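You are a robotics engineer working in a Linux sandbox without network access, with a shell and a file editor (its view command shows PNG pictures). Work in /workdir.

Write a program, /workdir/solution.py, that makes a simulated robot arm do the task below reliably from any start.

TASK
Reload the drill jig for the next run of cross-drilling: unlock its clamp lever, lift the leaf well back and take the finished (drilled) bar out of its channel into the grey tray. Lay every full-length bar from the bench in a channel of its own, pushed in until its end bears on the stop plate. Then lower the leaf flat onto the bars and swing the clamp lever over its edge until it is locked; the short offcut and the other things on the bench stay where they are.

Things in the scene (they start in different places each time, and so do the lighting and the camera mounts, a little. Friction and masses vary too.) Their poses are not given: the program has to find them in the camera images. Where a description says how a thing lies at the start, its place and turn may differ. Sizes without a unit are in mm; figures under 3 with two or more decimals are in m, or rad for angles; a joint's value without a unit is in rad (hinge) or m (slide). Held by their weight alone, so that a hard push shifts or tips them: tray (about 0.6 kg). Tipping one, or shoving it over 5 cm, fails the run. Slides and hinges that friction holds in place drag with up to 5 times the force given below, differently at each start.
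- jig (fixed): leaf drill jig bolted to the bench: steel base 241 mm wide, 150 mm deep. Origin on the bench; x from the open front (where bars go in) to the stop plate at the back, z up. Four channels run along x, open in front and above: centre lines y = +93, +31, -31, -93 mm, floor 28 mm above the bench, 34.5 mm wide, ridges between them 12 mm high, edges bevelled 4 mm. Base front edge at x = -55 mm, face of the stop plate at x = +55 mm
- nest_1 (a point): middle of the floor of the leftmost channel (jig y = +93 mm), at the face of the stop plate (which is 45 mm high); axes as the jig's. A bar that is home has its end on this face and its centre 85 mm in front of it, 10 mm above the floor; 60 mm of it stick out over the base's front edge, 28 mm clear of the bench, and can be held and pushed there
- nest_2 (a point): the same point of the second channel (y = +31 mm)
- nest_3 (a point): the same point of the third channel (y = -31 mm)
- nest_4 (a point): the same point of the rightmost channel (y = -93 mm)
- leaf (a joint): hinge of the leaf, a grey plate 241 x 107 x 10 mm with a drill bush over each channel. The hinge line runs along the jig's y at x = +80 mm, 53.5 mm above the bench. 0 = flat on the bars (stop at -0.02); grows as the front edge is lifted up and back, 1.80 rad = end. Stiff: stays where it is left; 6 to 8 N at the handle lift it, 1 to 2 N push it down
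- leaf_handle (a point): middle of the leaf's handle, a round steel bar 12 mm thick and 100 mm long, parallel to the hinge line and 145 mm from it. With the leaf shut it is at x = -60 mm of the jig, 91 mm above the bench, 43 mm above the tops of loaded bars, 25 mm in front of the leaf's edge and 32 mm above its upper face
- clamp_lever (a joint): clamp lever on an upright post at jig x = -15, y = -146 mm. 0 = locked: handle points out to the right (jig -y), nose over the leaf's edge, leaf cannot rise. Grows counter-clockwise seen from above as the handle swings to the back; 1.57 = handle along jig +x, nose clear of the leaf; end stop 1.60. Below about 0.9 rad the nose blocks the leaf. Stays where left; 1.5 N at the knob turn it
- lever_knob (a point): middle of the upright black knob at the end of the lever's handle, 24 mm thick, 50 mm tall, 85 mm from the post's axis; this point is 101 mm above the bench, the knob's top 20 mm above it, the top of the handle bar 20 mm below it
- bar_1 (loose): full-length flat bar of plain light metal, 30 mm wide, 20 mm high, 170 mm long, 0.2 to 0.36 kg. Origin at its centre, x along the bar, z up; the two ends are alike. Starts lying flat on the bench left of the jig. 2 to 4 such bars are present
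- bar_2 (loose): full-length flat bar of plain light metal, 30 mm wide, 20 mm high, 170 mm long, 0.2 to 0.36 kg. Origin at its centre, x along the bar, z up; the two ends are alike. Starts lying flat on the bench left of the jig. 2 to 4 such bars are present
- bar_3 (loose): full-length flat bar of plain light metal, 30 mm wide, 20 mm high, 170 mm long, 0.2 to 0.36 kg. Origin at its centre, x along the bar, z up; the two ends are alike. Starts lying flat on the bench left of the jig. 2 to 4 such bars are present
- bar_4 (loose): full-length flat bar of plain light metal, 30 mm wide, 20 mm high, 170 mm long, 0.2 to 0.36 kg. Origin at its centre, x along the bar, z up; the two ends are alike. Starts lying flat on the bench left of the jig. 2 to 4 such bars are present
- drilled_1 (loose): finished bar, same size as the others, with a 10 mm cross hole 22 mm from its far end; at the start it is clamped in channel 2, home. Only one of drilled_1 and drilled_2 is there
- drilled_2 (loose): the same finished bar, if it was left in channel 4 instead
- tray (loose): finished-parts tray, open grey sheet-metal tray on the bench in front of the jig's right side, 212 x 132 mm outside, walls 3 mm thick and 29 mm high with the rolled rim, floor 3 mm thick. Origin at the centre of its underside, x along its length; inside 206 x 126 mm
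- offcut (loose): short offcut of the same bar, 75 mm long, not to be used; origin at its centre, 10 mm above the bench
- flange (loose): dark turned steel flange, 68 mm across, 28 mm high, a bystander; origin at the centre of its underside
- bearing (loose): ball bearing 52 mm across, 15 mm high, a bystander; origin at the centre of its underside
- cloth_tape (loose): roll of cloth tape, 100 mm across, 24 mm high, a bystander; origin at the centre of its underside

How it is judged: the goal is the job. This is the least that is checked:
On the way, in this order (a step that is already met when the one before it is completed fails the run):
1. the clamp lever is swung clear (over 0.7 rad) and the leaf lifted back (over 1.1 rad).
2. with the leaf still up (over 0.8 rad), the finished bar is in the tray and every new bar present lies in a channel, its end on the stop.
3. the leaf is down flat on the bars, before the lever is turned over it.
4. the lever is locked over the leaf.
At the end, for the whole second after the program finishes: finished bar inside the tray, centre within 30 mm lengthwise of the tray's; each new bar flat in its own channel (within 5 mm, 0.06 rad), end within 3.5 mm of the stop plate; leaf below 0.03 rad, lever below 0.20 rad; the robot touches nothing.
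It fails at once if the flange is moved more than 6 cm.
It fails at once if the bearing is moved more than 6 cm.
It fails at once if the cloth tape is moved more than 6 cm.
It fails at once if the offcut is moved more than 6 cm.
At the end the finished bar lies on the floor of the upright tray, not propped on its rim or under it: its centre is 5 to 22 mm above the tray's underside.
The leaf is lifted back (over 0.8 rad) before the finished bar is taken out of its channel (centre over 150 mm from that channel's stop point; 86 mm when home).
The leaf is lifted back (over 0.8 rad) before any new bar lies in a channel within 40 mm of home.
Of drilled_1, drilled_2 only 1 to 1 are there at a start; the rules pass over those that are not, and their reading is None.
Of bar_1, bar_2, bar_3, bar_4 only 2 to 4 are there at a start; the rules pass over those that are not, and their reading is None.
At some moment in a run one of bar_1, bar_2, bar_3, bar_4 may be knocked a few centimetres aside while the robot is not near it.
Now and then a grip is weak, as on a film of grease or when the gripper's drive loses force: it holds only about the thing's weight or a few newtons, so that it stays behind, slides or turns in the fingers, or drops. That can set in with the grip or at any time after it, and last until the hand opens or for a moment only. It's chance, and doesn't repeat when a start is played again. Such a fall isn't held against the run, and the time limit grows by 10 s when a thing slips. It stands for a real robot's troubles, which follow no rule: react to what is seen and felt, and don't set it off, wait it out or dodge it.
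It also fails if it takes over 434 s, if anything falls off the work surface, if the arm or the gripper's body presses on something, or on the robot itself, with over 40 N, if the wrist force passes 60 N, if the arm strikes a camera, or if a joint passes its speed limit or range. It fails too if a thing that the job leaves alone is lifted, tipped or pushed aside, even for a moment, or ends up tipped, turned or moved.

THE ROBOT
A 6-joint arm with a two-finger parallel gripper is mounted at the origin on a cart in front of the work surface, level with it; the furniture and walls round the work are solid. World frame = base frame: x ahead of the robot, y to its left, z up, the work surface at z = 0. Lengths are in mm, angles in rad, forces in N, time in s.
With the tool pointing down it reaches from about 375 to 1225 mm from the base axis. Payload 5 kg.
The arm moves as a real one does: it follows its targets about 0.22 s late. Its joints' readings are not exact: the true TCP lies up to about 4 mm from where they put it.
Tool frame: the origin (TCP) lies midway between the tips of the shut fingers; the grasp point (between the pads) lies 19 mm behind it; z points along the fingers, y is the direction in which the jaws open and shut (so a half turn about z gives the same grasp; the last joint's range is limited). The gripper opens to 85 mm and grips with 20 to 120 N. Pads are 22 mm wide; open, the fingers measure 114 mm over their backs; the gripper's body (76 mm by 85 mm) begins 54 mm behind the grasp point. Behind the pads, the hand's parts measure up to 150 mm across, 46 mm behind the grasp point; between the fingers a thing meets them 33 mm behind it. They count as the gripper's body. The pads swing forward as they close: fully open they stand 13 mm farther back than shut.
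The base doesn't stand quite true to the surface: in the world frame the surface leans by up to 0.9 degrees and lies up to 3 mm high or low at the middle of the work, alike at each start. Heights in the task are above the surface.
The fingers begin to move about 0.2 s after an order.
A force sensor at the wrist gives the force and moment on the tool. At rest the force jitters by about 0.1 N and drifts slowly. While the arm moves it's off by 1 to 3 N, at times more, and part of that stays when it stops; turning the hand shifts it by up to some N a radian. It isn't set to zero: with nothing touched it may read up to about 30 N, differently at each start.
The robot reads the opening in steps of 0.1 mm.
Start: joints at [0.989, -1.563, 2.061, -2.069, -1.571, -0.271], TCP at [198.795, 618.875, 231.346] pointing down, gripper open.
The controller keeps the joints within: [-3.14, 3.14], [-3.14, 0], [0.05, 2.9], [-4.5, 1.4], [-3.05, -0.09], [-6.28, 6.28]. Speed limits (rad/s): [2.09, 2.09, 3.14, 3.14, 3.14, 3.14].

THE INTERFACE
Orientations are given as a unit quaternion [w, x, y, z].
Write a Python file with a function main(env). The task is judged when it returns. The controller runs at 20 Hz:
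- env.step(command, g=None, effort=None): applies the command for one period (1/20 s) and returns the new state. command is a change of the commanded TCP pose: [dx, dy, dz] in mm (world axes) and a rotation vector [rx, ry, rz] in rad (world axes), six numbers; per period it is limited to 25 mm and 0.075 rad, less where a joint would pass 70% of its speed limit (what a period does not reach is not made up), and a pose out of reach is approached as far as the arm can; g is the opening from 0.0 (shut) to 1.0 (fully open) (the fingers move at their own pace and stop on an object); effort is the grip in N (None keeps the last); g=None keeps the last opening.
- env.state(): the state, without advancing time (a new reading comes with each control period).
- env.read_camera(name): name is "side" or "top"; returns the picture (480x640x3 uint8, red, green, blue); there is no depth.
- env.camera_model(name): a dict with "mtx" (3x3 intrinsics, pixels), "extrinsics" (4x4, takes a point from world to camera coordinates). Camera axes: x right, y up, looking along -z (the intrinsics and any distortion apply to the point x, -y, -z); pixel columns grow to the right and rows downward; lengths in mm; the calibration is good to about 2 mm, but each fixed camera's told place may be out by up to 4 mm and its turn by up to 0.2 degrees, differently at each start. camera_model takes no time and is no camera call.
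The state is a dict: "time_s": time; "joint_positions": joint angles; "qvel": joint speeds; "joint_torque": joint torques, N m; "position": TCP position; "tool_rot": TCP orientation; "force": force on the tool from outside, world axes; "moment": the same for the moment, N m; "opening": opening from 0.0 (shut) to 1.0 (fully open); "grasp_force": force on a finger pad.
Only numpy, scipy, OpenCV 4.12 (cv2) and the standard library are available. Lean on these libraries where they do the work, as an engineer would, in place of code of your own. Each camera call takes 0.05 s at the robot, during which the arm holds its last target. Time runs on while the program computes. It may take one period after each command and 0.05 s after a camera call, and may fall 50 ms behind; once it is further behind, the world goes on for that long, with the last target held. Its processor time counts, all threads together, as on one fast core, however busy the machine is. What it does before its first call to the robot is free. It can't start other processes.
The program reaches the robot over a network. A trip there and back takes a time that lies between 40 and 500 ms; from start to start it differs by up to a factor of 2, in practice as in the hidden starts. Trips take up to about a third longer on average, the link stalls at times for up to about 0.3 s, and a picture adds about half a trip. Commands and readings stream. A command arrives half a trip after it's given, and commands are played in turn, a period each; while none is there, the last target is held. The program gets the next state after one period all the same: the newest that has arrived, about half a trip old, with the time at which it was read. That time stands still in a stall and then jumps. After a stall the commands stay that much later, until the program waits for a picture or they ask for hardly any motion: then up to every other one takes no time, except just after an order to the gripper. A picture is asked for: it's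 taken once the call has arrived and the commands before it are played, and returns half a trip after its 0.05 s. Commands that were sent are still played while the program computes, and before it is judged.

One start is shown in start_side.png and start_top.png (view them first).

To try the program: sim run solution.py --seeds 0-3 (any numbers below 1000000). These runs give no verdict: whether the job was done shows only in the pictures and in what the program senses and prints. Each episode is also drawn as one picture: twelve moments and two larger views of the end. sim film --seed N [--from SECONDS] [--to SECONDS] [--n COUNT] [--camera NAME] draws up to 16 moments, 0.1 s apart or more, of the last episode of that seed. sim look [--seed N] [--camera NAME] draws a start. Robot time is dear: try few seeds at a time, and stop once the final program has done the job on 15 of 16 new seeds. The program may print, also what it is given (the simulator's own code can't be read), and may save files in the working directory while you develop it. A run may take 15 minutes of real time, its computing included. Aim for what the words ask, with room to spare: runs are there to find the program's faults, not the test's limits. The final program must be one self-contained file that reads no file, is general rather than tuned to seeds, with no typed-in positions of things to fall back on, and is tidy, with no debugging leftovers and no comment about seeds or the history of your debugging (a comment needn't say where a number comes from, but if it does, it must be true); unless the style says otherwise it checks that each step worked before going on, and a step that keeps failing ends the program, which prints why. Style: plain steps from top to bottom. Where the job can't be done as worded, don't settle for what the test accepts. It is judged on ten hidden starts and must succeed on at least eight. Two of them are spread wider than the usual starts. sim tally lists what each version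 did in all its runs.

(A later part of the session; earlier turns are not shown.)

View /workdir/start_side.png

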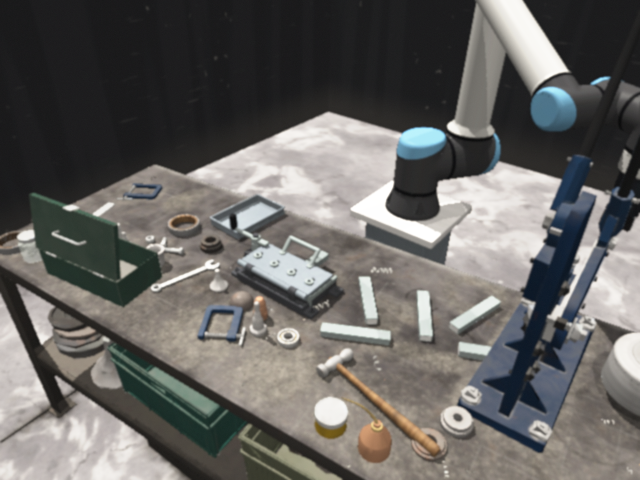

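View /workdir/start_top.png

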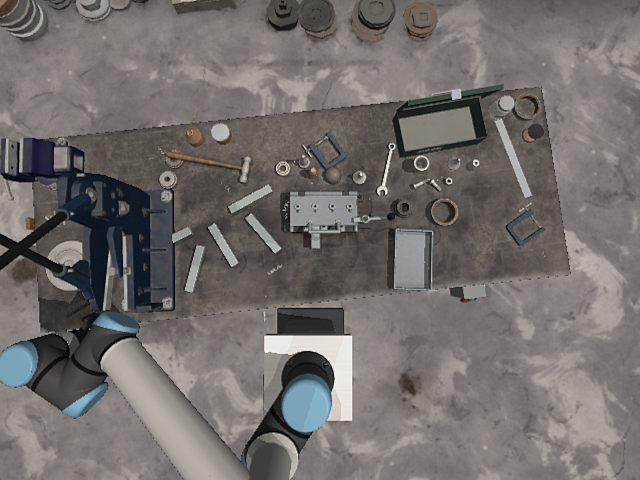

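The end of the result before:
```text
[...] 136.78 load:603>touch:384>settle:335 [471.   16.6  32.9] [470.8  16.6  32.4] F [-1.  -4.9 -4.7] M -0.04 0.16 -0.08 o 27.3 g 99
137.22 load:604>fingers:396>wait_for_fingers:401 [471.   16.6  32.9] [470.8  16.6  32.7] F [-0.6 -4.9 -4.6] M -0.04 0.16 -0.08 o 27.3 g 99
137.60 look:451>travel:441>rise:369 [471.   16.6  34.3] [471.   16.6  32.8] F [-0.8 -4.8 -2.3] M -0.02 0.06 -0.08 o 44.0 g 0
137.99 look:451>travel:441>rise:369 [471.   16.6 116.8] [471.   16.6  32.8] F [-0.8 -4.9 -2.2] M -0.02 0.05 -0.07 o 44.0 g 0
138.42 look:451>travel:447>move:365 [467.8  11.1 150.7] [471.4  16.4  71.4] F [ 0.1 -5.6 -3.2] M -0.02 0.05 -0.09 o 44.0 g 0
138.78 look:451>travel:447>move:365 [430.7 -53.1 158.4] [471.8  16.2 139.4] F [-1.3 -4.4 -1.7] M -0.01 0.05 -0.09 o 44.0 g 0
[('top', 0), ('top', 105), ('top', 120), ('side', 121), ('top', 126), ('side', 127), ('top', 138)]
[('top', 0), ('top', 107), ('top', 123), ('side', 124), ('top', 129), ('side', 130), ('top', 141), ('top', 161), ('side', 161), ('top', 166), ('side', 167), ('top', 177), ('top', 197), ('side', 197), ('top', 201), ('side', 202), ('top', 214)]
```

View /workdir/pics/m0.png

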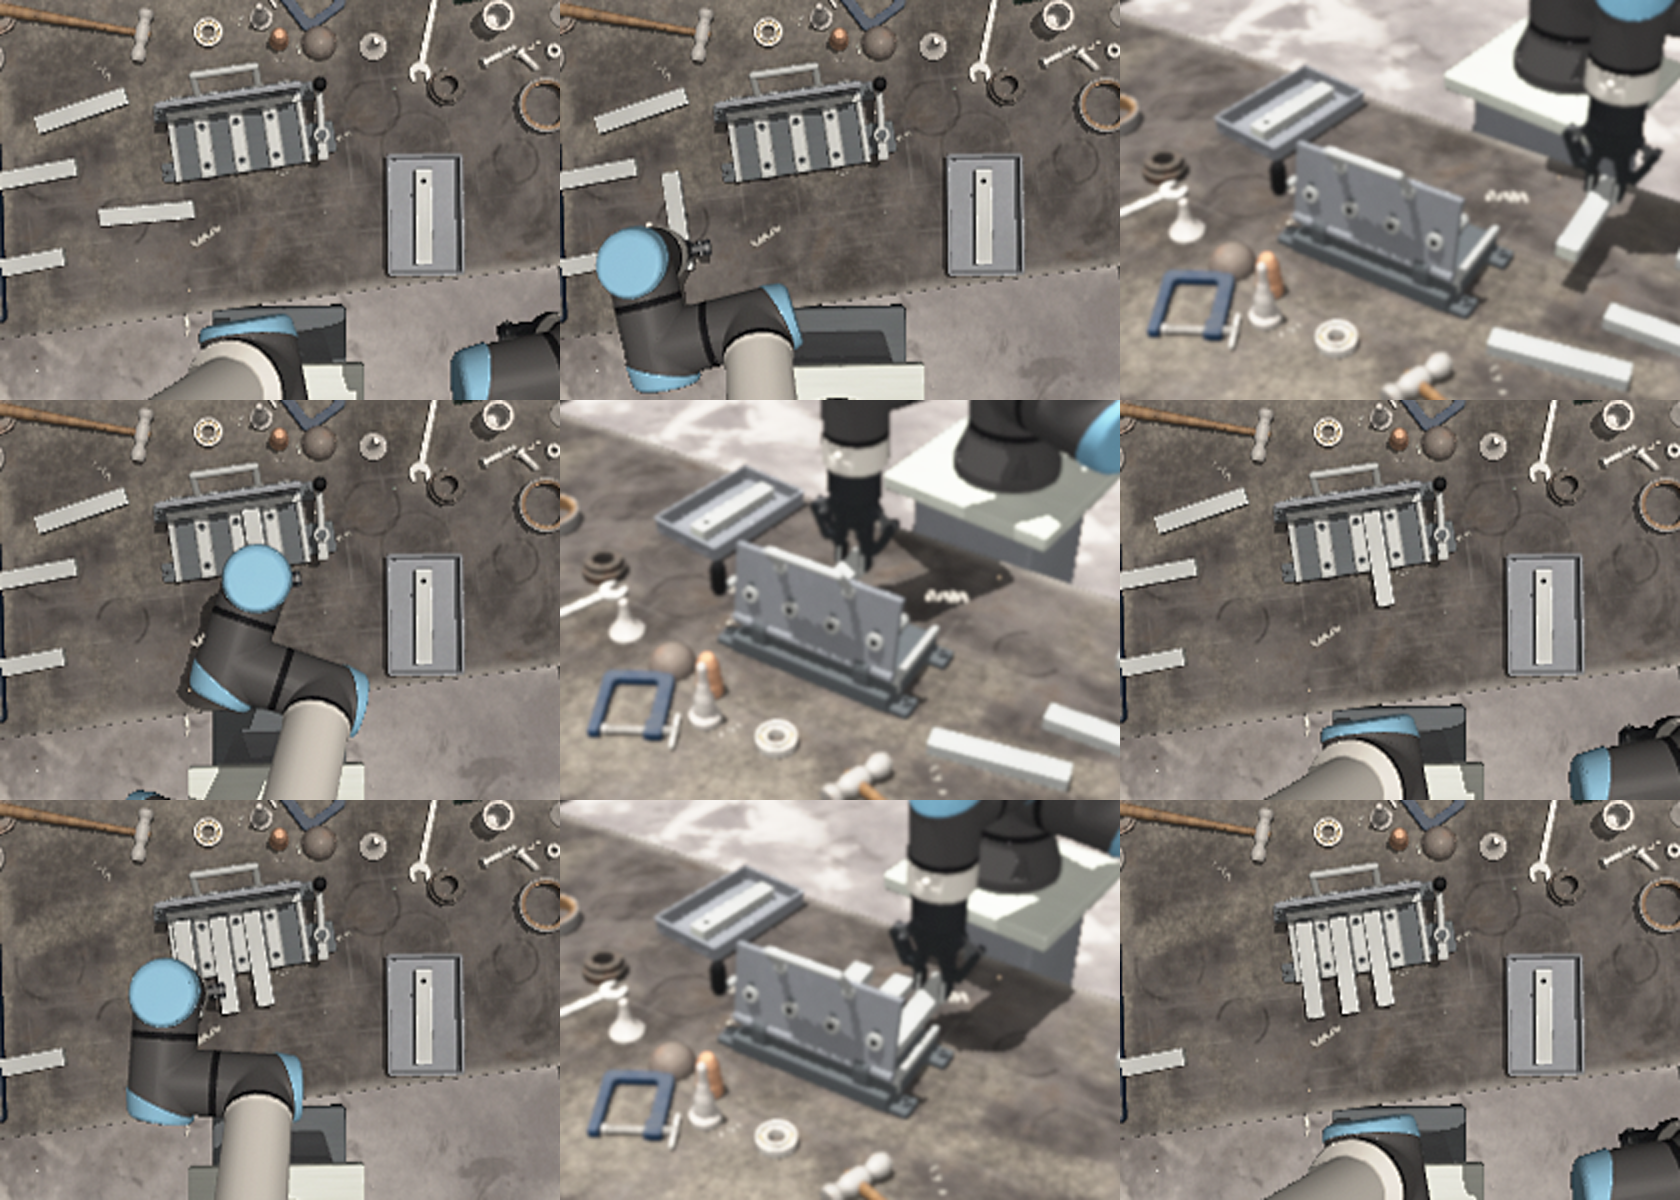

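```bash
cd /workdir; cat > solution.py <<'E'
"""Reload the leaf drill jig: open it, unload the finished bar, load the new bars, shut and lock it.

The top camera finds the jig, the tray and the bars by their outlines. The arm then feels for the
finished bar and the leaf's handle, which ties the camera's coordinates to its own.
The job itself is reload_jig(), at the end of the file.

Lengths are in mm, angles in rad, forces in N, moments in N m. A pose is (x, y, yaw).
"""
import cv2
import numpy as np
from scipy import ndimage, optimize

# The jig, in its own frame, and the parts.
CHANNELS = (93.0, 31.0, -31.0, -93.0)
FLOOR_Z = 28.0
HOME_X = -30.0                              # centre of a bar that bears on the stop plate
HINGE = np.array([80.0, 53.5])              # x, z
HANDLE_ARM, HANDLE_RISE, HANDLE_THICK = 145.0, 0.262, 12.0
POST = np.array([-15.0, -146.0])
LEVER_ARM, KNOB_Z, KNOB_THICK = 85.0, 101.0, 24.0
BAR_LENGTH, BAR_WIDTH, BAR_HEIGHT = 170.0, 30.0, 20.0
TRAY_FLOOR_Z = 3.0

# The robot and its mounting.
PERIOD = 0.05
FULL_OPENING = 85.0
PAD_HALF = 11.0
FINGER_THICK = 14.5
SENSOR_HEIGHT = 0.29                        # m from the pads to the wrist sensor
MIN_REACH = 385.0
BENCH_PLANE = np.array([0.008, -0.002, -8.0])   # the surface against the robot's base: z = a x + b y + c
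LOOKOUT = np.array([230.0, -400.0, 200.0])      # here the arm hides nothing from the cameras
UP = np.array([0.0, 0.0, 1.0])

# How the job is done.
LEAF_OPEN, LEAF_AJAR = 1.45, 0.07
LEVER_OPEN, LEVER_LOCKED = 1.50, 0.03
GRIP_OFFSET = 50.0                          # bars are held this far behind their centre
GRIP_Z = 6.0                                # fingertips above a bar's underside
CARRY_Z = 54.0                              # underside of a carried bar
SAFE_Z = 150.0                              # fingertips of the empty hand on its way
SHORT_OF_HOME = 9.0                         # bars are laid this far out and then pushed in
TRIES = 5


class Failed(Exception):
    """A step cannot be completed."""


class Setback(Exception):
    """Something slipped, moved or was in the way; the step can be tried again."""


def rot(a):
    return np.array([[np.cos(a), -np.sin(a)], [np.sin(a), np.cos(a)]])


def heading(a):
    return np.array([np.cos(a), np.sin(a)])


def wrap(a):
    return (a + np.pi) % (2 * np.pi) - np.pi


def to_world(pose, xy):
    return np.asarray(xy, float) @ rot(pose[2]).T + pose[:2]


def to_local(pose, xy):
    return (np.asarray(xy, float) - pose[:2]) @ rot(pose[2])


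def pose_in(pose, x, y):
    return np.r_[to_world(pose, (x, y)), pose[2]]


def knob_place(angle, radius=LEVER_ARM):
    """Jig x, y of the lever's knob."""
    return POST + np.multiply.outer(radius, heading(angle - np.pi / 2))


def handle_place(angle):
    """Jig x, z of the leaf's handle."""
    return HINGE + HANDLE_ARM * heading(np.pi - HANDLE_RISE - angle)


# ---------------------------------------------------------------- seeing

def line(a, b, normal):
    """Outline points (x, y, nx, ny) from a to b; the normal points to the brighter side."""
    n = int(np.hypot(*np.subtract(a, b)) / 3)
    return np.c_[np.linspace(a, b, n), np.tile(normal, (n, 1))]


def rectangle(length, width):
    x, y = length / 2, width / 2
    return np.vstack([line((3 - x, y), (x - 3, y), (0, -1)), line((3 - x, -y), (x - 3, -y), (0, 1)),
                      line((-x, 3 - y), (-x, y - 3), (1, 0)), line((x, 3 - y), (x, y - 3), (-1, 0))])


def circle(centre, radius, bright_inside=True):
    n = heading(np.linspace(0, 2 * np.pi, 16, endpoint=False)).T
    return np.c_[centre + radius * n, -n if bright_inside else n]


def rear_end(outline):
    """The part of a bar's outline round the end that its pose heads away from."""
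    return outline[outline[:, 0] < -42]


def around(pose, reach):
    return pose[0] - reach, pose[0] + reach, pose[1] - reach, pose[1] + reach


BAR_OUTLINE = rectangle(BAR_LENGTH, BAR_WIDTH)
ON_EDGE_OUTLINE = rectangle(BAR_LENGTH, BAR_HEIGHT)
OFFCUT_OUTLINE = rectangle(75, BAR_WIDTH)
TRAY_OUTLINE = rectangle(212, 132)
LEAF_OUTLINE = np.vstack([line((-32, 120.5), (69, 120.5), (0, -1)), line((-32, -120.5), (69, -120.5), (0, 1)),
                          line((-35, -117), (-35, 117), (1, 0))]
                         + [circle((33, y), 11) for y in CHANNELS]              # the drill bushes
                         + [circle((33, y), 4.5, False) for y in CHANNELS])


class Plan:
    """A picture redrawn as a map of the level plane at height z, over an area (x0, x1, y0, y1)."""
    CELL = 2.0

    def __init__(self, picture, z, area, by_tint=False):
        image, camera = picture
        self.corner = np.array([area[0], area[2]], float)
        x, y = np.meshgrid(np.arange(*area[:2], self.CELL), np.arange(*area[2:], self.CELL), indexing="ij")
        points = np.stack([x, y, np.full_like(x, z), np.ones_like(x)], -1)
        rays = (points @ camera["extrinsics"][:3].T * [1, -1, -1]) @ camera["mtx"].T
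        pixels = (rays[..., :2] / rays[..., 2:]).astype(np.float32)
        self.rgb = cv2.GaussianBlur(cv2.remap(image.astype(np.float32), pixels, None, cv2.INTER_LINEAR), (0, 0), 0.9)
        grey = self.rgb.mean(2)
        if by_tint:                 # bluish grey then counts as bright, in shadow too, and the brown bench as dark
            grey = 100 * cv2.GaussianBlur((self.rgb[..., 1:].mean(2) + 10) / (self.rgb[..., 0] + 10), (0, 0), 1) ** 6
        self.log = np.log(grey + 10)
        self.slope = np.array(np.gradient(grey))
        # Edges of relative brightness, levelled off so that one in a shadow counts like any other.
        edges = np.array(np.gradient(self.log))
        self.edges = edges / np.sqrt((edges ** 2).sum(0) + 0.07 ** 2)
        self.hidden = np.zeros(self.log.shape, bool)

    def hide_shear(self):
        """The dark blue bench shear at the left can cover the end of a bar; its border is no bar's edge."""
        blueness = (self.rgb[..., 2] + 1) / (self.rgb[..., 0] + 1)
        blue = (blueness > 1.12 * np.median(blueness)) & (self.log < np.median(self.log) + 0.05)
        labels, _ = ndimage.label(ndimage.binary_opening(blue, np.ones((5, 5))))
        at_left = labels[:, -10][labels[:, -10] > 0]
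        if at_left.size:
            shear = np.argwhere(labels == np.bincount(at_left).argmax())[:, ::-1]
            hull = cv2.fillConvexPoly(np.zeros(labels.shape, np.uint8), cv2.convexHull(shear.astype(np.int32)), 1)
            self.hidden = ndimage.binary_dilation(hull, iterations=4)
            self.slope[:, self.hidden] = self.edges[:, self.hidden] = 0

    def raised(self):
        """Mask of the narrow things that are brighter than their surroundings."""
        disc = cv2.getStructuringElement(cv2.MORPH_ELLIPSE, (25, 25))
        return ndimage.binary_opening(cv2.morphologyEx(self.log, cv2.MORPH_TOPHAT, disc) > 0.3, np.ones((4, 4)))

    def mask(self, pose, x0, x1, half_width):
        corners = to_world(pose, [(x0, -half_width), (x1, -half_width), (x1, half_width), (x0, half_width)])
        cells = np.rint((corners - self.corner) / self.CELL).astype(np.int32)
        return cv2.fillConvexPoly(np.zeros(self.log.shape, np.uint8), cells[:, ::-1].copy(), 1) > 0

    def sample(self, layer, xy):
        return ndimage.map_coordinates(layer, ((xy - self.corner) / self.CELL).T, float, order=1, mode="nearest")

    def along_normals(self, field, outline, pose):
        points, normals = to_world(pose, outline[:, :2]), outline[:, 2:] @ rot(pose[2]).T
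        return self.sample(field[0], points) * normals[:, 0] + self.sample(field[1], points) * normals[:, 1]

    def score(self, outline, pose):
        """How much of an outline shows at a pose, up to 1; as much as a third of it may be hidden."""
        seen = self.sample(self.hidden, to_world(pose, outline[:, :2])) < 0.5
        return self.along_normals(self.edges, outline, pose)[seen].sum() / max(seen.sum(), 0.68 * len(seen))

    def refine(self, outline, pose):
        unit = np.array([1, 1, 0.012])
        fit = optimize.minimize(lambda d: -self.along_normals(self.slope, outline, pose + d * unit).mean(),
                                np.zeros(3), method="Nelder-Mead",
                                options={"initial_simplex": np.vstack([np.full(3, -0.7), 1.5 * np.eye(3)]),
                                         "xatol": 0.05, "fatol": 0.01})
        pose = pose + fit.x * unit
        return pose, self.score(outline, pose)

    def search(self, outline, yaws, count, skip=False):
        """The best few (pose, score) of an outline, best first. Its middle may not lie in the mask `skip`."""
        middle = outline[:, :2].mean(0)
        half = int(np.hypot(*(outline[:, :2] - middle).T).max() / self.CELL) + 2
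        field = cv2.copyMakeBorder(np.dstack(self.edges).astype(np.float32), *[half] * 4, cv2.BORDER_CONSTANT)
        best, best_yaw = np.zeros(self.log.shape), np.zeros(self.log.shape)
        for yaw in yaws:
            template = np.zeros((2 * half + 1, 2 * half + 1, 2), np.float32)
            cells = np.rint((outline[:, :2] - middle) @ rot(yaw).T / self.CELL).astype(int) + half
            np.add.at(template, tuple(cells.T), outline[:, 2:] @ rot(yaw).T)
            match = cv2.matchTemplate(field, template, cv2.TM_CCORR)
            best_yaw[match > best] = yaw
            best = np.maximum(best, match)
        peaks = np.argwhere((best == ndimage.maximum_filter(best, 13)) & (best > 0) & ~np.asarray(skip))
        peaks = peaks[np.argsort(-best[tuple(peaks.T)])[:count]]
        fits = [self.refine(outline, pose_in(np.r_[self.corner + p * self.CELL, best_yaw[tuple(p)]], *-middle))
                for p in peaks]
        return sorted(fits, key=lambda fit: -fit[1])


def find_jig(picture):
    pose, score = Plan(picture, 60, (380, 800, -360, 320)).search(LEAF_OUTLINE, np.arange(-0.7, 0.71, 0.04), 3)[0]
    if score < 0.53:
        raise Failed("the jig is not to be seen")
    return pose


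def find_tray(picture, jig):
    plan = Plan(picture, 22, (220, 720, -700, jig[1] - 80), by_tint=True)
    for pose, score in plan.search(TRAY_OUTLINE, np.arange(-0.8, 0.81, 0.04), 4):
        if score > 0.28 and to_local(jig, pose[:2])[1] < -160:
            return pose
    raise Failed("the tray is not to be seen")


def lever_angle(picture, jig):
    """The angle at which a bright handle ends in a dark knob."""
    handle, knob = Plan(picture, 81, around(jig, 320)), Plan(picture, 112, around(jig, 320))
    angles = np.arange(-0.1, 1.7, 0.01)
    contrast = [handle.sample(handle.log, to_world(jig, knob_place(a, np.arange(25.0, 65, 4)))).mean()
                - knob.sample(knob.log, to_world(jig, circle(knob_place(a), 8)[:, :2])).mean()
                for a in angles]
    return angles[np.argmax(contrast)]


def bars_in_channels(picture, jig):
    """{channel: how far its bar is short of home}, judged by the ends that stick out in front."""
    plan, end = Plan(picture, FLOOR_Z + BAR_HEIGHT, around(jig, 260)), rear_end(BAR_OUTLINE)
    found = {}
    for channel, y in enumerate(CHANNELS):
        guesses = [pose_in(jig, HOME_X - short, y) for short in np.arange(-2.0, 24, 2)]
        pose, score = plan.refine(end, max(guesses, key=lambda guess: plan.score(end, guess)))
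        tip, root = to_local(jig, to_world(pose, [(-BAR_LENGTH / 2, 0), (-45, 0)]))
        if score > 0.7 and abs(tip[1] - y) < 6.5 and abs(root[1] - y) < 5:
            found[channel] = HOME_X - BAR_LENGTH / 2 - tip[0]
    return found


def bench_plan(picture):
    plan = Plan(picture, BAR_HEIGHT, (200, 860, -600, 580))
    plan.hide_shear()
    return plan


def plain_bars(plan, taken):
    """Poses of the bars whose whole outline shows, apart from what lies in the mask `taken`."""
    bars, taken = [], taken.copy()
    for pose, score in plan.search(BAR_OUTLINE, np.arange(0, np.pi, 0.06), 14, taken):
        body = plan.mask(pose, -80, 80, 10)
        if score > 0.78 and taken[body].mean() < 0.08:
            bars.append(pose)
            taken |= body
    return bars


def obscure_bars(plan, taken):
    """Poses of bars of which little but one end shows, or that stand on edge; the likeliest first."""
    fits = []
    for outline in (BAR_OUTLINE, ON_EDGE_OUTLINE):
        for pose, score in plan.search(rear_end(outline), np.arange(0, 2 * np.pi, 0.15), 10, taken):
            turns = [pose_in(np.r_[to_world(pose, (-65, 0)), pose[2] + a], 65, 0) for a in np.arange(-0.1, 0.11, 0.02)]
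            pose, whole = plan.refine(outline, max(turns, key=lambda turn: plan.score(outline, turn)))
            if score > 0.6 and whole > 0.42 and taken[plan.mask(pose, -80, -50, 8)].mean() < 0.3:
                fits.append((score + whole, pose))
    return [pose for _, pose in sorted(fits, key=lambda fit: -fit[0])]


def is_drilled(plan, pose):
    spots = [circle((x, 0), 2)[:, :2] for x in (-63, 63)]
    face = np.median(plan.sample(plan.log, to_world(pose, line((-80, 0), (80, 0), (0, 0))[:, :2])))
    return min(plan.sample(plan.log, to_world(pose, spot)).mean() for spot in spots) < face - 0.2


def has_moved(before, after, pose):
    """Whether a bar that shows in one side picture has left its place in the next."""
    before, after = (Plan(picture, BAR_HEIGHT, around(pose, 130)) for picture in (before, after))
    pose, score = before.refine(BAR_OUTLINE, pose)
    return score > 0.5 and after.score(BAR_OUTLINE, pose) < 0.75 * score


class Cell:
    """The layout as first seen, and the way from the camera's coordinates to the arm's."""

    def __init__(self, picture):
        self.jig = find_jig(picture)
        self.tray = find_tray(picture, self.jig)
        self.yaw = self.jig[2]
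        self.forward, self.left = np.r_[heading(self.yaw), 0], np.r_[heading(self.yaw + np.pi / 2), 0]
        self.shift = np.zeros(3)    # the arm's coordinates less the camera's, to be found by touch

        clamped = list(bars_in_channels(picture, self.jig))
        if len(clamped) != 1:
            raise Failed("%d bars are seen in the jig, not one" % len(clamped))
        self.finished_channel = clamped[0]

        # Masks in the bench plan.
        plan = bench_plan(picture)
        self.base = plan.mask(self.jig, -58, 100, 124) | plan.mask(self.jig, -48, 90, 143)
        self.tall = plan.mask(self.jig, 40, 140, 135) | plan.mask(pose_in(self.jig, *POST), -42, 100, 16)
        self.in_tray = plan.mask(self.tray, -100, 100, 60)
        self.tray_wall = plan.mask(self.tray, -109, 109, 69) & ~self.in_tray
        self.right_side = plan.mask(pose_in(self.jig, 0, -400), -600, 600, 520)
        bars = plain_bars(plan, self.right_side)
        bars += self.half_hidden_bars(plan, bars)
        self.bar_count = len(bars)
        if not bars:
            raise Failed("no new bars are seen on the bench")
        self.clutter = plan.raised() & ~self.covered(plan, bars, clamped, 8) & ~self.in_tray

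    def half_hidden_bars(self, plan, bars):
        """A stub at the shear may be the offcut; it is a bar only if the offcut shows elsewhere."""
        taken = self.right_side | self.covered(plan, bars, [], 6)
        offcut, score = plan.search(OFFCUT_OUTLINE, np.arange(0, np.pi, 0.12), 2, taken | plan.hidden)[0]
        if score < 0.88 or plan.hidden[plan.mask(offcut, -42, 42, 18)].any():
            return []
        far_from_shear = ndimage.distance_transform_edt(~plan.hidden) * plan.CELL > 80
        stubs = obscure_bars(plan, taken | far_from_shear | plan.mask(offcut, -45, 45, 22))
        return [pose for pose in stubs if plan.hidden[plan.mask(pose, 30, 85, 8)].all()][:1]

    def covered(self, plan, bars, channels, margin):
        """Mask of the given bars and of those in the given channels."""
        mask = np.zeros(plan.log.shape, bool)
        for pose in bars:
            mask |= plan.mask(pose, -85 - margin, 85 + margin, 15 + margin)
        for channel in channels:
            mask |= plan.mask(pose_in(self.jig, HOME_X, CHANNELS[channel]), -105 - margin, 85, 15 + margin)
        return mask

    def seen(self, xy, z):
        """The arm's point for a place that the camera gave, z above the bench."""
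        return np.r_[xy, z + BENCH_PLANE @ np.r_[xy, 1]] + self.shift

    def at(self, x, y, z):
        return self.seen(to_world(self.jig, (x, y)), z)

    def in_jig(self, point):
        xy = point[:2] - self.shift[:2]
        return np.r_[to_local(self.jig, xy), point[2] - self.seen(xy, 0)[2]]


class Grip:
    """How to take a bar. Its pose heads away from the end that is held."""

    def __init__(self, pose, offset, z, opening, level=True):
        self.pose, self.offset, self.z, self.opening = pose, offset, z, opening
        self.level = level          # whether the bar is known to lie level, GRIP_Z below the fingertips


def choose_grip(cell, plan, bars):
    """The grip, on any of the bars, that leaves the fingers room and is handiest to the jig."""
    things = (plan.raised() & ~cell.in_tray) | plan.hidden | cell.base | cell.tall | cell.tray_wall
    options = []
    for bar in bars:
        own = cell.covered(plan, [bar], [], 6)
        others = things & ~own | cell.covered(plan, [b for b in bars if b is not bar], [], 0) | cell.base
        x, y = to_local(cell.jig, bar[:2])
        on_jig, on_tray = -67 < x < 70 and abs(y) < 132, (own & (cell.in_tray | cell.tray_wall)).any()
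        level = not (on_tray or (cell.covered(plan, [bar], [], -4) & cell.base).any())
        z = 22.0 if on_jig else 11.0 if on_tray else GRIP_Z
        for pose in (bar, bar + (0, 0, np.pi)):
            along, across = to_local(pose, plan.corner + np.argwhere(others | cell.tray_wall) * plan.CELL).T
            for offset in (GRIP_OFFSET, 68.0) if level else (GRIP_OFFSET, 68.0, 25.0, 0.0):
                room = np.abs(across[np.abs(along + offset) < PAD_HALF + 5]).min(initial=99) - BAR_WIDTH / 2
                hand = plan.mask(pose, -offset - 22, 22 - offset, 72) | plan.mask(pose, -offset - 42, 42 - offset, 46)
                reach = np.hypot(*to_world(pose, (-offset, 0)))
                cost = (np.hypot(*to_local(cell.jig, pose[:2]) - (-110, 220)) + 40 * abs(wrap(pose[2] - cell.yaw))
                        + 6 * abs(offset - GRIP_OFFSET) + 30 * max(0, 32 - room) + 20 * max(0, MIN_REACH - reach)
                        + 1000 * (hand & cell.tall).any())
                if room > FINGER_THICK:
                    opening = BAR_WIDTH + np.clip(room - FINGER_THICK, 8, 24)
                    options.append((cost, Grip(pose, offset, z, opening, level), own))
    if not options:
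        raise Failed("there is no room for the fingers beside the bar")
    _, grip, own = min(options, key=lambda option: option[0])
    return grip, clear_spot(cell, plan, things & ~own)


def clear_spot(cell, plan, things):
    """Jig x, y of a free place left of the jig, where a bar can be turned, looked at or put down."""
    def cost(spot):
        pose = pose_in(cell.jig, *spot)
        return (things[plan.mask(pose, -100, 100, 42)].sum() + 0.2 * (spot[1] + abs(spot[0] + 110))
                + 20 * max(0, MIN_REACH - np.hypot(*to_world(pose, (-68, 0)))))

    return min(((x, y) for x in range(-140, -39, 25) for y in range(215, 341, 25)), key=cost)


# ---------------------------------------------------------------- moving

class Arm:
    """The arm with its tool pointing down; yaw is the heading of the tool's x axis."""

    def __init__(self, env):
        self.env = env
        self.recent = [env.state()]
        self.target, self.yaw = self.position, wrap(self.measured_yaw)
        self.held = None            # opening and least pad force while something is in the fingers

    @property
    def state(self):
        return self.recent[-1]

    @property
    def position(self):
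        return np.array(self.state["position"], float)

    @property
    def measured_yaw(self):
        return 2 * np.arctan2(self.state["tool_rot"][2], self.state["tool_rot"][1])

    @property
    def opening(self):
        return self.state["opening"] * FULL_OPENING

    def load(self, count=3):
        """The force on the fingers. Its level part is taken from the moment, which is much quieter."""
        moment = np.mean([s["moment"] for s in self.recent[-count:]], 0)
        upward = np.mean([s["force"][2] for s in self.recent[-count:]])
        return np.array([-moment[1] / SENSOR_HEIGHT, moment[0] / SENSOR_HEIGHT, upward])

    def resting_load(self):
        self.wait(0.35)
        return self.load(5)

    def steady(self, name, within):
        """Whether a reading stands still, and not just because the link does."""
        last = self.recent[-5:]
        return last[-1]["time_s"] > last[0]["time_s"] + 0.15 and np.ptp([s[name] for s in last], axis=0).max() < within

    def picture(self, name="top"):
        return self.env.read_camera(name), self.env.camera_model(name)

    def step(self, target=None, yaw=None, roll=0.0, **fingers):
        target = self.target if target is None else np.array(target, float)
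        yaw = self.yaw if yaw is None else yaw
        command = [*(target - self.target), *(roll * heading(yaw)), yaw - self.yaw]
        self.recent = self.recent[-9:] + [self.env.step(command, **fingers)]
        self.target, self.yaw = target, yaw

    def wait(self, seconds):
        for _ in range(round(seconds / PERIOD)):
            self.step()

    def check(self, zero, limit):
        """Give up the motion if the grip has changed or the hand meets too much force."""
        if self.held and (abs(self.opening - self.held[0]) > 4 or self.state["grasp_force"] < self.held[1]):
            raise Setback("the grip gave way")
        push = self.load(1) - zero
        force = np.linalg.norm(push)
        if force > limit:
            back = self.position + 2 * push / force
            for point in np.linspace(self.target, back, int(np.linalg.norm(back - self.target) / 15) + 2)[1:]:
                self.step(point)
            self.wait(1.0)
            raise Setback("the hand met %.0f N" % force)

    def settle(self, zero, limit):
        """Wait for the arm to arrive, and make up any motion that the controller has cut off."""
        began = self.state["time_s"]
        while np.linalg.norm(self.position - self.target) > 0.6 and self.state["time_s"] < began + 4:
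            self.step()
            self.check(zero, limit)
            if self.state["time_s"] > began + 1.5 and self.steady("position", 0.1):
                if np.linalg.norm(self.load() - zero) < 4:
                    goal, yaw = self.target, self.yaw
                    self.target, self.yaw = self.position, yaw + wrap(self.measured_yaw - yaw)
                    self.move(goal, yaw, speed=40, settle=False)
                    self.wait(0.8)
                return

    def follow(self, path, seconds, limit=15.0, settle=True, zero=None):
        """Run along path(0..1) -> (point, yaw), starting and stopping smoothly."""
        zero = self.load() if zero is None else zero
        for u in 0.5 - 0.5 * np.cos(np.linspace(0, np.pi, int(seconds / PERIOD) + 2)[1:]):
            self.step(*path(u))
            self.check(zero, limit)
        if settle:
            self.settle(zero, limit)

    def move(self, point, yaw=None, speed=350.0, ahead=0.0, **options):
        """Go straight, skirting the robot's base. The point meant lies `ahead` of the fingertips."""
        yaw0, yaw1 = self.yaw, self.yaw if yaw is None else yaw
        start, end = self.target + np.r_[ahead * heading(yaw0), 0], np.asarray(point, float)
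        nearest = min(MIN_REACH, np.hypot(*self.target[:2]), np.hypot(*(end[:2] - ahead * heading(yaw1))))

        def path(u):
            turn = yaw0 + u * (yaw1 - yaw0)
            tip = start + u * (end - start) - np.r_[ahead * heading(turn), 0]
            tip[:2] *= max(1, nearest / np.hypot(*tip[:2]))
            return tip, turn

        tips = np.array([path(u)[0] for u in np.linspace(0, 1, 21)])
        length = 20 * np.linalg.norm(np.diff(tips, axis=0), axis=1).max()
        self.follow(path, np.pi / 2 * max(length / speed, abs(yaw1 - yaw0), np.sqrt(length / 700)), **options)

    def rise(self, z, **options):
        if z > self.target[2]:
            self.move(np.r_[self.target[:2], z], **options)

    def touch(self, direction, distance, force, lead):
        """Feel along a direction; returns where the force was met, or None.

        The target never leads the last reading by much more than `lead`, which bounds the force
        however late the readings come.
        """
        zero = self.resting_load()
        start, sag = self.target, np.clip((self.target - self.position) @ direction, 0, 0.4)
        while (self.position - start) @ direction < distance and (self.target - start) @ direction < distance + 2 * lead:
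            if (zero - self.load(1)) @ direction > force:
                contact = self.position
                self.step(contact - 3 * direction)
                self.settle(zero, np.inf)
                return contact
            spare = lead + sag - (self.target - self.position) @ direction
            self.step(self.target + direction * np.clip(spare, lead / 100, lead / 7))
        return None

    def roll(self, angle):
        """Lean the tool about its x axis."""
        for part in np.diff(0.5 - 0.5 * np.cos(np.linspace(0, np.pi, 50))):
            self.step(roll=part * angle)
        self.wait(0.6)

    def fingers(self, opening, effort=40.0, wait=True):
        self.held = None
        self.step(g=opening / FULL_OPENING, effort=effort)
        began = self.state["time_s"]
        while wait and abs(self.opening - opening) > 0.7 and self.state["time_s"] < began + 4:
            self.step()
            if self.state["time_s"] > began + 1.1 and self.steady("opening", 0.003):
                break

    def grip(self, effort, *thicknesses):
        """Shut the fingers and return which of the thicknesses they hold; the pads give a little."""
        self.fingers(0, effort)
        for thickness in thicknesses:
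            if -4.5 < self.opening - thickness < 2:
                self.held = self.opening, 0.3 * effort
                return thickness
        raise Setback("the fingers shut to %.0f mm" % self.opening)


def travel(arm, cell, point, yaw):
    """Take the empty hand to a place above the point, round the front of the open leaf."""
    arm.rise(SAFE_Z, settle=False, limit=30)
    beside = [p for p in (cell.in_jig(arm.target), cell.in_jig(point)) if p[0] > -60 and p[1] > 120]
    if len(beside) == 1:
        arm.move(cell.at(-110, max(beside[0][1], 200), SAFE_Z), (arm.yaw + yaw) / 2, settle=False)
    arm.move(np.r_[point[:2], max(point[2], SAFE_Z)], yaw, settle=False)


def look(arm, cell):
    travel(arm, cell, LOOKOUT, cell.yaw)
    return arm.picture()


def retry(arm, what, step):
    """Call step() until it returns True, which it does once it has seen or felt that its work is done."""
    setbacks = 0
    while setbacks < TRIES:
        try:
            if step():
                return
        except Setback as setback:
            setbacks += 1
            print("%.0f s, %s: %s" % (arm.state["time_s"], what, setback))
    raise Failed("%s keeps going wrong" % what)


# ---------------------------------------------------------------- the jig

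def handle_top():
    """Jig x, y, z at which the shut fingertips rest on the handle of the shut leaf."""
    x, z = handle_place(0)
    return np.array([x + 3, 0, z + HANDLE_THICK / 2])


def feel_for_jig(arm, cell):
    """Touch the finished bar's end and sides and the top of the leaf's handle."""
    def meet(direction, distance, lead, what):
        contact = arm.touch(direction, distance, 3, lead)
        if contact is None:
            raise Failed(what + " is not where it was seen")
        return cell.in_jig(contact)

    end, y, z = HOME_X - BAR_LENGTH / 2, CHANNELS[cell.finished_channel], FLOOR_Z + 7
    arm.fingers(0, wait=False)
    travel(arm, cell, cell.at(end - PAD_HALF - 14, y, z), cell.yaw)
    arm.move(cell.at(end - PAD_HALF - 14, y, z), speed=150)
    cell.shift += cell.forward * (meet(cell.forward, 30, 1.5, "the finished bar's end")[0] - (end - PAD_HALF))

    arm.fingers(64)
    arm.move(cell.at(end + 14, y, z - 2), speed=50)
    arm.fingers(40)
    one_side = meet(cell.left, 24, 2.0, "the finished bar's side")[1]
    arm.move(cell.at(end + 14, one_side - 10, z - 2))
    other_side = meet(-cell.left, 24, 2.0, "the finished bar's side")[1]
    cell.shift += cell.left * ((one_side + other_side) / 2 - y)
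    arm.move(cell.at(end + 10, y, z), settle=False)

    top = handle_top()
    arm.move(cell.at(end + 10, y, top[2] + 28))
    arm.fingers(0, wait=False)
    arm.move(cell.at(*top + 28 * UP), settle=False)
    arm.move(cell.at(*top + 4 * UP), speed=60)
    cell.shift[2] += meet(-UP, 14, 0.5, "the leaf's handle")[2] - top[2]


def swing_lever(arm, cell, start, goal):
    """Lead the knob round between the fingers; they leave it a little play, so that nothing binds."""
    def pose(angle):
        return cell.at(*knob_place(angle), KNOB_Z - 6), cell.yaw - np.pi / 2 + angle

    arm.fingers(52, wait=False)
    travel(arm, cell, *pose(start))
    arm.move(pose(start)[0], speed=100)
    zero = arm.load()
    try:
        arm.fingers(KNOB_THICK + 3)
        arm.follow(lambda u: pose(start + u * (goal - start)), 1 + 2 * abs(goal - start), limit=25, zero=zero)
        arm.grip(20, KNOB_THICK)    # the knob has come along if the fingers find it here
    finally:
        arm.fingers(48)
        arm.rise(SAFE_Z, settle=False, limit=30)


def set_lever(arm, cell, angle, goal):
    def step():
        nonlocal angle
        start, angle = lever_angle(look(arm, cell), cell.jig) if angle is None else angle, None
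        swing_lever(arm, cell, start, goal)
        return True

    retry(arm, "swinging the lever", step)


def tips_on_handle(cell, angle):
    """Where the fingertips go; the handle rolls between the pads as the leaf turns."""
    x, z = handle_place(angle)
    return cell.at(x, 0, z - 18 + 0.45 * HANDLE_THICK * angle)


def swing_leaf(arm, cell, start, goal, zero):
    """Carry the gripped handle along its arc, giving way to any force that does not turn the leaf."""
    angle, rate, give = start, 0.0, np.zeros(3)
    while abs(goal - angle) > 0.002:
        x, _, z = cell.in_jig(arm.position) + 14 * UP - (HINGE[0], 0, HINGE[1])
        outward = (x * cell.forward + z * UP) / np.hypot(x, z)
        push = arm.load(2) - zero
        binding = outward * (push @ outward) + cell.left * (push @ cell.left)
        give += PERIOD * np.array([0.06, 0.06, 0.015]) * binding     # the arm is stiffest upright
        allowed = 0.22 * np.clip(1.4 - np.linalg.norm(binding) / 16, 0.1, 1)
        rate = min(allowed, rate + 0.004, 0.03 + 1.5 * abs(goal - angle))
        angle += np.sign(goal - angle) * rate * PERIOD
        arm.step(tips_on_handle(cell, angle) + give)
        arm.check(zero, 46)
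        if abs(give @ cell.forward) > 10:
            raise Setback("the handle slides in the fingers")
    arm.settle(zero, 46)


def felt_leaf_angle(arm, cell):
    """From where the handle is between the fingers, or where it has just left their tips."""
    if arm.opening < HANDLE_THICK / 2 + 1:
        x, _, z = cell.in_jig(arm.position)
        return max(0.0, np.arctan2(z - 4 - HINGE[1], HINGE[0] - x) - HANDLE_RISE)
    arm.wait(0.6)
    x = cell.in_jig(arm.position)[0]
    return np.arccos(min((HINGE[0] - x) / HANDLE_ARM, np.cos(HANDLE_RISE))) - HANDLE_RISE


def set_leaf(arm, cell, angle, goal):
    def step():
        nonlocal angle
        tips = tips_on_handle(cell, angle)
        arm.fingers(48, wait=False)
        arm.rise(tips[2] + 45, settle=False, limit=30)
        travel(arm, cell, tips + 45 * UP, cell.yaw - np.pi / 2)
        arm.move(tips, speed=100)
        zero = arm.load()
        try:
            arm.grip(40, HANDLE_THICK)
            try:
                swing_leaf(arm, cell, angle, goal, zero)
            finally:
                angle = felt_leaf_angle(arm, cell)
        finally:
            arm.fingers(36)
            arm.rise(arm.target[2] + 45, limit=30, zero=zero)
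        print('DBG leaf', angle)
        if abs(angle - goal) > 0.14:
            raise Setback("the leaf stayed at %.2f rad" % angle)
        return True

    retry(arm, "swinging the leaf", step)


def press_leaf_flat(arm, cell):
    """Push the handle down until it is as low as it was over the finished bar."""
    top = handle_top()
    arm.fingers(0, wait=False)
    travel(arm, cell, cell.at(*top), cell.yaw)
    arm.move(cell.at(*top + 34 * UP), speed=80)
    arm.move(cell.at(*top + 1.2 * UP), speed=16, limit=42)
    contact = arm.touch(-UP, 1.5, 6, 0.35)
    gap = cell.in_jig(arm.position if contact is None else contact)[2] - top[2]
    print('DBG press', contact is None, gap)
    if gap > 2:
        raise Failed("the leaf stops %.1f mm above the bars" % gap)


# ---------------------------------------------------------------- the bars

class HeldBar:
    """A bar in the hand. Used in a with block, which lets it down and go after any setback."""

    def __init__(self, arm, cell, grip):
        self.arm, self.cell, self.grip = arm, cell, grip
        self.square_zero = self.zero = None     # the empty hand's load: square to the jig, and as it is turned now
        self.on_edge = False

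    def __enter__(self):
        return self

    def __exit__(self, kind, *_):
        if kind is Setback:
            self.let_go()

    def take(self, side_picture=None):
        arm, cell, grip = self.arm, self.cell, self.grip
        self.square_zero = arm.resting_load()
        tips = cell.seen(to_world(grip.pose, (-grip.offset, 0)), grip.z)
        arm.fingers(grip.opening, wait=False)
        travel(arm, cell, tips, cell.yaw + wrap(grip.pose[2] - cell.yaw))
        if side_picture and has_moved(side_picture, arm.picture("side"), grip.pose):
            raise Setback("the bar has been knocked aside")
        arm.move(tips + 24 * UP, speed=200, settle=False)
        arm.move(tips, speed=35, limit=8)
        self.zero = arm.resting_load()
        self.on_edge = arm.grip(100, BAR_WIDTH, BAR_HEIGHT) == BAR_HEIGHT
        arm.move(tips + (CARRY_Z + GRIP_Z - grip.z + 10 * (not grip.level)) * UP, speed=70, limit=30, zero=self.zero)
        if grip.level:
            self.check_balance()

    def carry(self, xy, yaw=None, z=None, speed=170.0, limit=8.0, **options):
        """Move the bar's centre to a place that the camera gave, and its underside to height z."""
        z = self.cell.in_jig(self.arm.target)[2] if z is None else z + GRIP_Z
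        self.arm.move(self.cell.seen(xy, z), yaw, speed, self.grip.offset, limit=limit, **options)
        if yaw is not None:
            self.zero = self.square_zero

    def carry_in_jig(self, x, y, yaw=None, **options):
        self.carry(to_world(self.cell.jig, (x, y)), yaw, **options)

    def before_channel(self, y):
        """The jig x for the bar's centre that keeps it as clear of the jig as the arm's reach allows."""
        for x in np.arange(-145.0, HOME_X - 15):
            if np.hypot(*self.cell.at(x - self.grip.offset, y, 0)[:2]) > MIN_REACH:
                break
        return x

    def check_balance(self):
        """A bar that sticks out level from the fingers tips them forward with its weight."""
        moment = -SENSOR_HEIGHT * (self.arm.resting_load() - self.zero)[:2] @ rot(self.arm.yaw)
        weight = moment[0] / (self.grip.offset / 1000)
        print('DBG balance', round(weight, 2), round(moment[1], 3))
        if not 1.0 < weight < 4.8 or abs(moment[1]) > 0.09:
            raise Setback("the bar has turned in the fingers")

    def check_tip(self, spot):
        """The bar's free end shows beside the arm; it has to be where a level bar would have it."""
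        pose = pose_in(self.cell.jig, *spot) + (0, 0, np.pi)
        tip = to_world(pose, (-BAR_LENGTH / 2, 0))
        plan = Plan(self.arm.picture(), CARRY_Z + BAR_HEIGHT, around(tip, 80))
        seen, score = plan.search(rear_end(BAR_OUTLINE), pose[2] + np.array([-0.1, 0, 0.1]), 1)[0]
        miss = np.hypot(*to_world(seen, (-BAR_LENGTH / 2, 0)) - tip)
        print('DBG tip', round(score, 2), to_local(pose, to_world(seen, (-BAR_LENGTH / 2, 0))) + (85, 0))
        if score > 0.75 and 7.5 < miss < 45:
            raise Setback("the bar sits %.0f mm off in the fingers" % miss)

    def lay(self, z):
        """Lower the bar until it is felt to rest at height z, and let go."""
        arm = self.arm
        arm.step(effort=50)
        height = self.cell.in_jig(arm.target)[2] - GRIP_Z
        arm.move(arm.target - (height - z - 3) * UP, speed=25, limit=12)
        contact = arm.touch(-UP, 7, 3, 0.8)
        print('DBG lay', None if contact is None else self.cell.in_jig(contact)[2] - GRIP_Z - z)
        if contact is None:
            raise Setback("the bar does not come to rest")
        arm.move(contact + UP, settle=False)
        arm.fingers(44)

    def let_go(self, z=None):
        """Release a bar whose seat in the fingers is unknown, as low as is safe."""
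        arm = self.arm
        _, y, height = self.cell.in_jig(arm.target)
        z = z or (27 if y > 190 else 46)
        if arm.opening > BAR_HEIGHT / 2 and arm.held and height > z:
            arm.fingers(0, effort=20, wait=False)
            try:
                arm.move(arm.target - (height - z) * UP, speed=25, limit=15)
            except Setback:
                pass                # it rests on something already
        arm.fingers(max(44, self.grip.opening))

    def put_on_bench(self, spot):
        """Put a bar that was not lying flat down in a clear place, to be picked up afresh."""
        self.carry_in_jig(*spot, settle=False)
        self.carry_in_jig(*spot, self.cell.yaw)
        if self.on_edge:
            self.carry_in_jig(*spot, z=24, speed=40)
            self.arm.roll(1.0)
            self.arm.fingers(50)
            self.arm.rise(self.arm.target[2] + 50)
            self.arm.roll(-1.0)
        else:
            self.let_go(27)


def lies_in_tray(cell, pose):
    corners = to_local(cell.tray, to_world(pose, [(x, y) for x in (-85, 85) for y in (-15, 15)]))
    return (np.abs(corners) < (106, 66)).all()


def unload_finished_bar(arm, cell):
    grip = Grip(pose_in(cell.jig, HOME_X, CHANNELS[cell.finished_channel]), GRIP_OFFSET, FLOOR_Z + GRIP_Z, 44)
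    spot = None

    def find_it():
        """After a setback: the grip for the next try, or None if the bar lies in the tray."""
        picture = look(arm, cell)
        cell.tray = find_tray(picture, cell.jig)
        for channel, short in bars_in_channels(picture, cell.jig).items():
            return Grip(pose_in(cell.jig, HOME_X - short + 1, CHANNELS[channel]), GRIP_OFFSET, FLOOR_Z + GRIP_Z, 44), None
        plan = bench_plan(picture)
        bars = plain_bars(plan, cell.clutter & ~cell.base)
        drilled = [bar for bar in bars if is_drilled(plan, bar)]
        drilled = drilled or obscure_bars(plan, cell.clutter | cell.base | cell.covered(plan, bars, [], 6))
        if not drilled:
            raise Setback("the finished bar is not to be seen")
        return (None, None) if lies_in_tray(cell, drilled[0]) else choose_grip(cell, plan, drilled[:1])

    def step():
        nonlocal grip, spot
        this, spot = (grip, None) if grip else find_it()
        grip = None
        if this is None:
            return True
        with HeldBar(arm, cell, this) as bar:
            bar.take()
            x, y = to_local(cell.jig, this.pose[:2])
            if y > -190:            # draw it clear of the jig and pass the lever broadside
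                bar.carry_in_jig(min(x, bar.before_channel(y)), y, settle=False)
                bar.carry_in_jig(-130, y, cell.yaw + 1.1, settle=False)
                bar.carry_in_jig(-130, -200, settle=False)
            bar.carry(cell.tray[:2], cell.tray[2])
            if not this.level:
                bar.let_go(30)
                return False
            bar.check_balance()
            bar.lay(TRAY_FLOOR_Z)
        return True

    retry(arm, "unloading the finished bar", step)


def load_bar(arm, cell, grip, spot, channel):
    y = CHANNELS[channel]
    side_picture = arm.picture("side")
    with HeldBar(arm, cell, grip) as bar:
        bar.take(side_picture)
        if bar.on_edge or not grip.level:
            x, y = to_local(cell.jig, grip.pose[:2])
            if y < 190:
                bar.carry_in_jig(min(x, bar.before_channel(y)), y, settle=False)
            bar.put_on_bench(spot)
            raise Setback("a bar did not lie flat and was put straight")
        bar.carry_in_jig(*spot, settle=False)
        bar.carry_in_jig(*spot, cell.yaw)
        bar.check_balance()
        bar.check_tip(spot)
        bar.carry_in_jig(bar.before_channel(y), y, settle=False)
        bar.carry_in_jig(HOME_X - SHORT_OF_HOME, y)
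        bar.check_balance()
        bar.lay(FLOOR_Z)


def push_home(arm, cell, loaded):
    """Push each bar in with the shut fingertips until it is felt to stop where the finished bar did."""
    home, z = HOME_X - BAR_LENGTH / 2 - PAD_HALF, FLOOR_Z + 7
    arm.fingers(0, wait=False)
    travel(arm, cell, cell.at(home - 20, CHANNELS[max(loaded)], z), cell.yaw)
    for channel in sorted(loaded, reverse=True):
        y, behind = CHANNELS[channel], home - max(loaded[channel], 0) - 8
        arm.move(cell.at(behind, y, z + 26), settle=False)
        arm.wait(0.2)
        arm.move(cell.at(behind, y, z), speed=70)
        arm.move(cell.at(home - 2.5, y, z), speed=20)
        contact = arm.touch(cell.forward, 6, 5, 1.3)
        print('DBG home', None if contact is None else cell.in_jig(contact)[0] - home)
        arm.move(cell.at(home - 10, y, z + 26), settle=False)
        if contact is None or abs(cell.in_jig(contact)[0] - home) > 2.5:
            raise Setback("the bar in channel %d does not bear on the stop plate" % (channel + 1))


def load_new_bars(arm, cell):
    """Look, do the next thing that is wanting, and look again: a bar may have been dropped or knocked."""
    pushed = False

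    def step():
        nonlocal pushed
        picture = look(arm, cell)
        loaded, plan = bars_in_channels(picture, cell.jig), bench_plan(picture)
        taken = cell.covered(plan, [], loaded, 2) | cell.in_tray | cell.clutter & ~cell.base
        bars = plain_bars(plan, taken) if len(loaded) < len(CHANNELS) else []
        print('DBG look', arm.state['time_s'], loaded, len(bars))
        cell.bar_count = min(max(cell.bar_count, len(loaded) + len(bars)), len(CHANNELS))
        if len(loaded) + len(bars) < cell.bar_count:
            strays = obscure_bars(plan, taken | cell.base | cell.tall | cell.covered(plan, bars, [], 6))
            if not strays and not bars:
                raise Setback("a bar is missing")
            bars = strays[:1] or bars
        if bars:
            pushed = False
            empty = [channel for channel in range(cell.bar_count) if channel not in loaded]
            load_bar(arm, cell, *choose_grip(cell, plan, bars), empty[-1])
        elif not pushed or max(loaded.values()) > 6:
            pushed = False
            push_home(arm, cell, loaded)
            pushed = True
        else:
            return True
        return False

    retry(arm, "loading the new bars", step)


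def check_result(arm, cell):
    def step():
        picture = look(arm, cell)
        loaded, lever = bars_in_channels(picture, cell.jig), lever_angle(picture, cell.jig)
        print('DBG end', loaded, lever)
        if len(loaded) < cell.bar_count:
            raise Failed("a bar is no longer in its channel")
        if lever > 0.16:
            swing_lever(arm, cell, lever, LEVER_LOCKED)
            raise Setback("the lever was not quite locked")
        if max(loaded.values()) > 6:
            push_home(arm, cell, loaded)
            raise Setback("a bar had left the stop plate")
        return True

    retry(arm, "the last check", step)


def reload_jig(arm):
    picture = arm.picture()
    cell = Cell(picture)
    arm.move(arm.target * (0.7, 0.7, 1), settle=False)      # draw in, away from the shear
    feel_for_jig(arm, cell)
    print('DBG shift', cell.shift, cell.jig, cell.bar_count, arm.state['time_s'])
    set_lever(arm, cell, lever_angle(picture, cell.jig), LEVER_OPEN)
    set_leaf(arm, cell, 0.0, LEAF_OPEN)
    unload_finished_bar(arm, cell)
    load_new_bars(arm, cell)
    set_leaf(arm, cell, LEAF_OPEN, LEAF_AJAR)
    press_leaf_flat(arm, cell)
    set_lever(arm, cell, LEVER_OPEN, LEVER_LOCKED)
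    check_result(arm, cell)
    print("Done: %d bars are clamped in the jig." % cell.bar_count)


def main(env):
    try:
        reload_jig(Arm(env))
    except (Failed, Setback) as trouble:
        print("Stopped:", trouble)
E
cat > dev/t2.py <<'E'
import sys;sys.path[:0]=['dev','.']
from vis import *; from solution import *
import time, multiprocessing as mp
np.set_printoptions(precision=2,suppress=True,linewidth=200)
cv2.setNumThreads(1)
def f(i):
    d=load_(i);pic=d['top'],d['top_m'];t=time.time()
    c=Cell(pic);t1=time.time();p=bench_plan(pic);b=plain_bars(p,c.covered(p,[],[c.finished_channel],2)|c.in_tray|c.clutter&~c.base);t2=time.time()
    g,sp=choose_grip(c,p,b);t3=time.time()
    taken=c.right_side|c.covered(p,b,[],6);o=p.search(OFFCUT_OUTLINE,np.arange(0,np.pi,.12),2,taken|p.hidden)
    return i,c.bar_count,len(b),g.offset,round(g.opening),g.level,sp,[(x[0][:2].round().tolist(),round(float(x[1]),2)) for x in o],'%.1f %.1f %.1f'%(t1-t,t2-t1,t3-t2)
with mp.Pool(4) as P:
    for r in P.map(f,list(range(16))+list(range(100,164))): print(*r)
E
OMP_NUM_THREADS=1 python3 dev/t2.py
```

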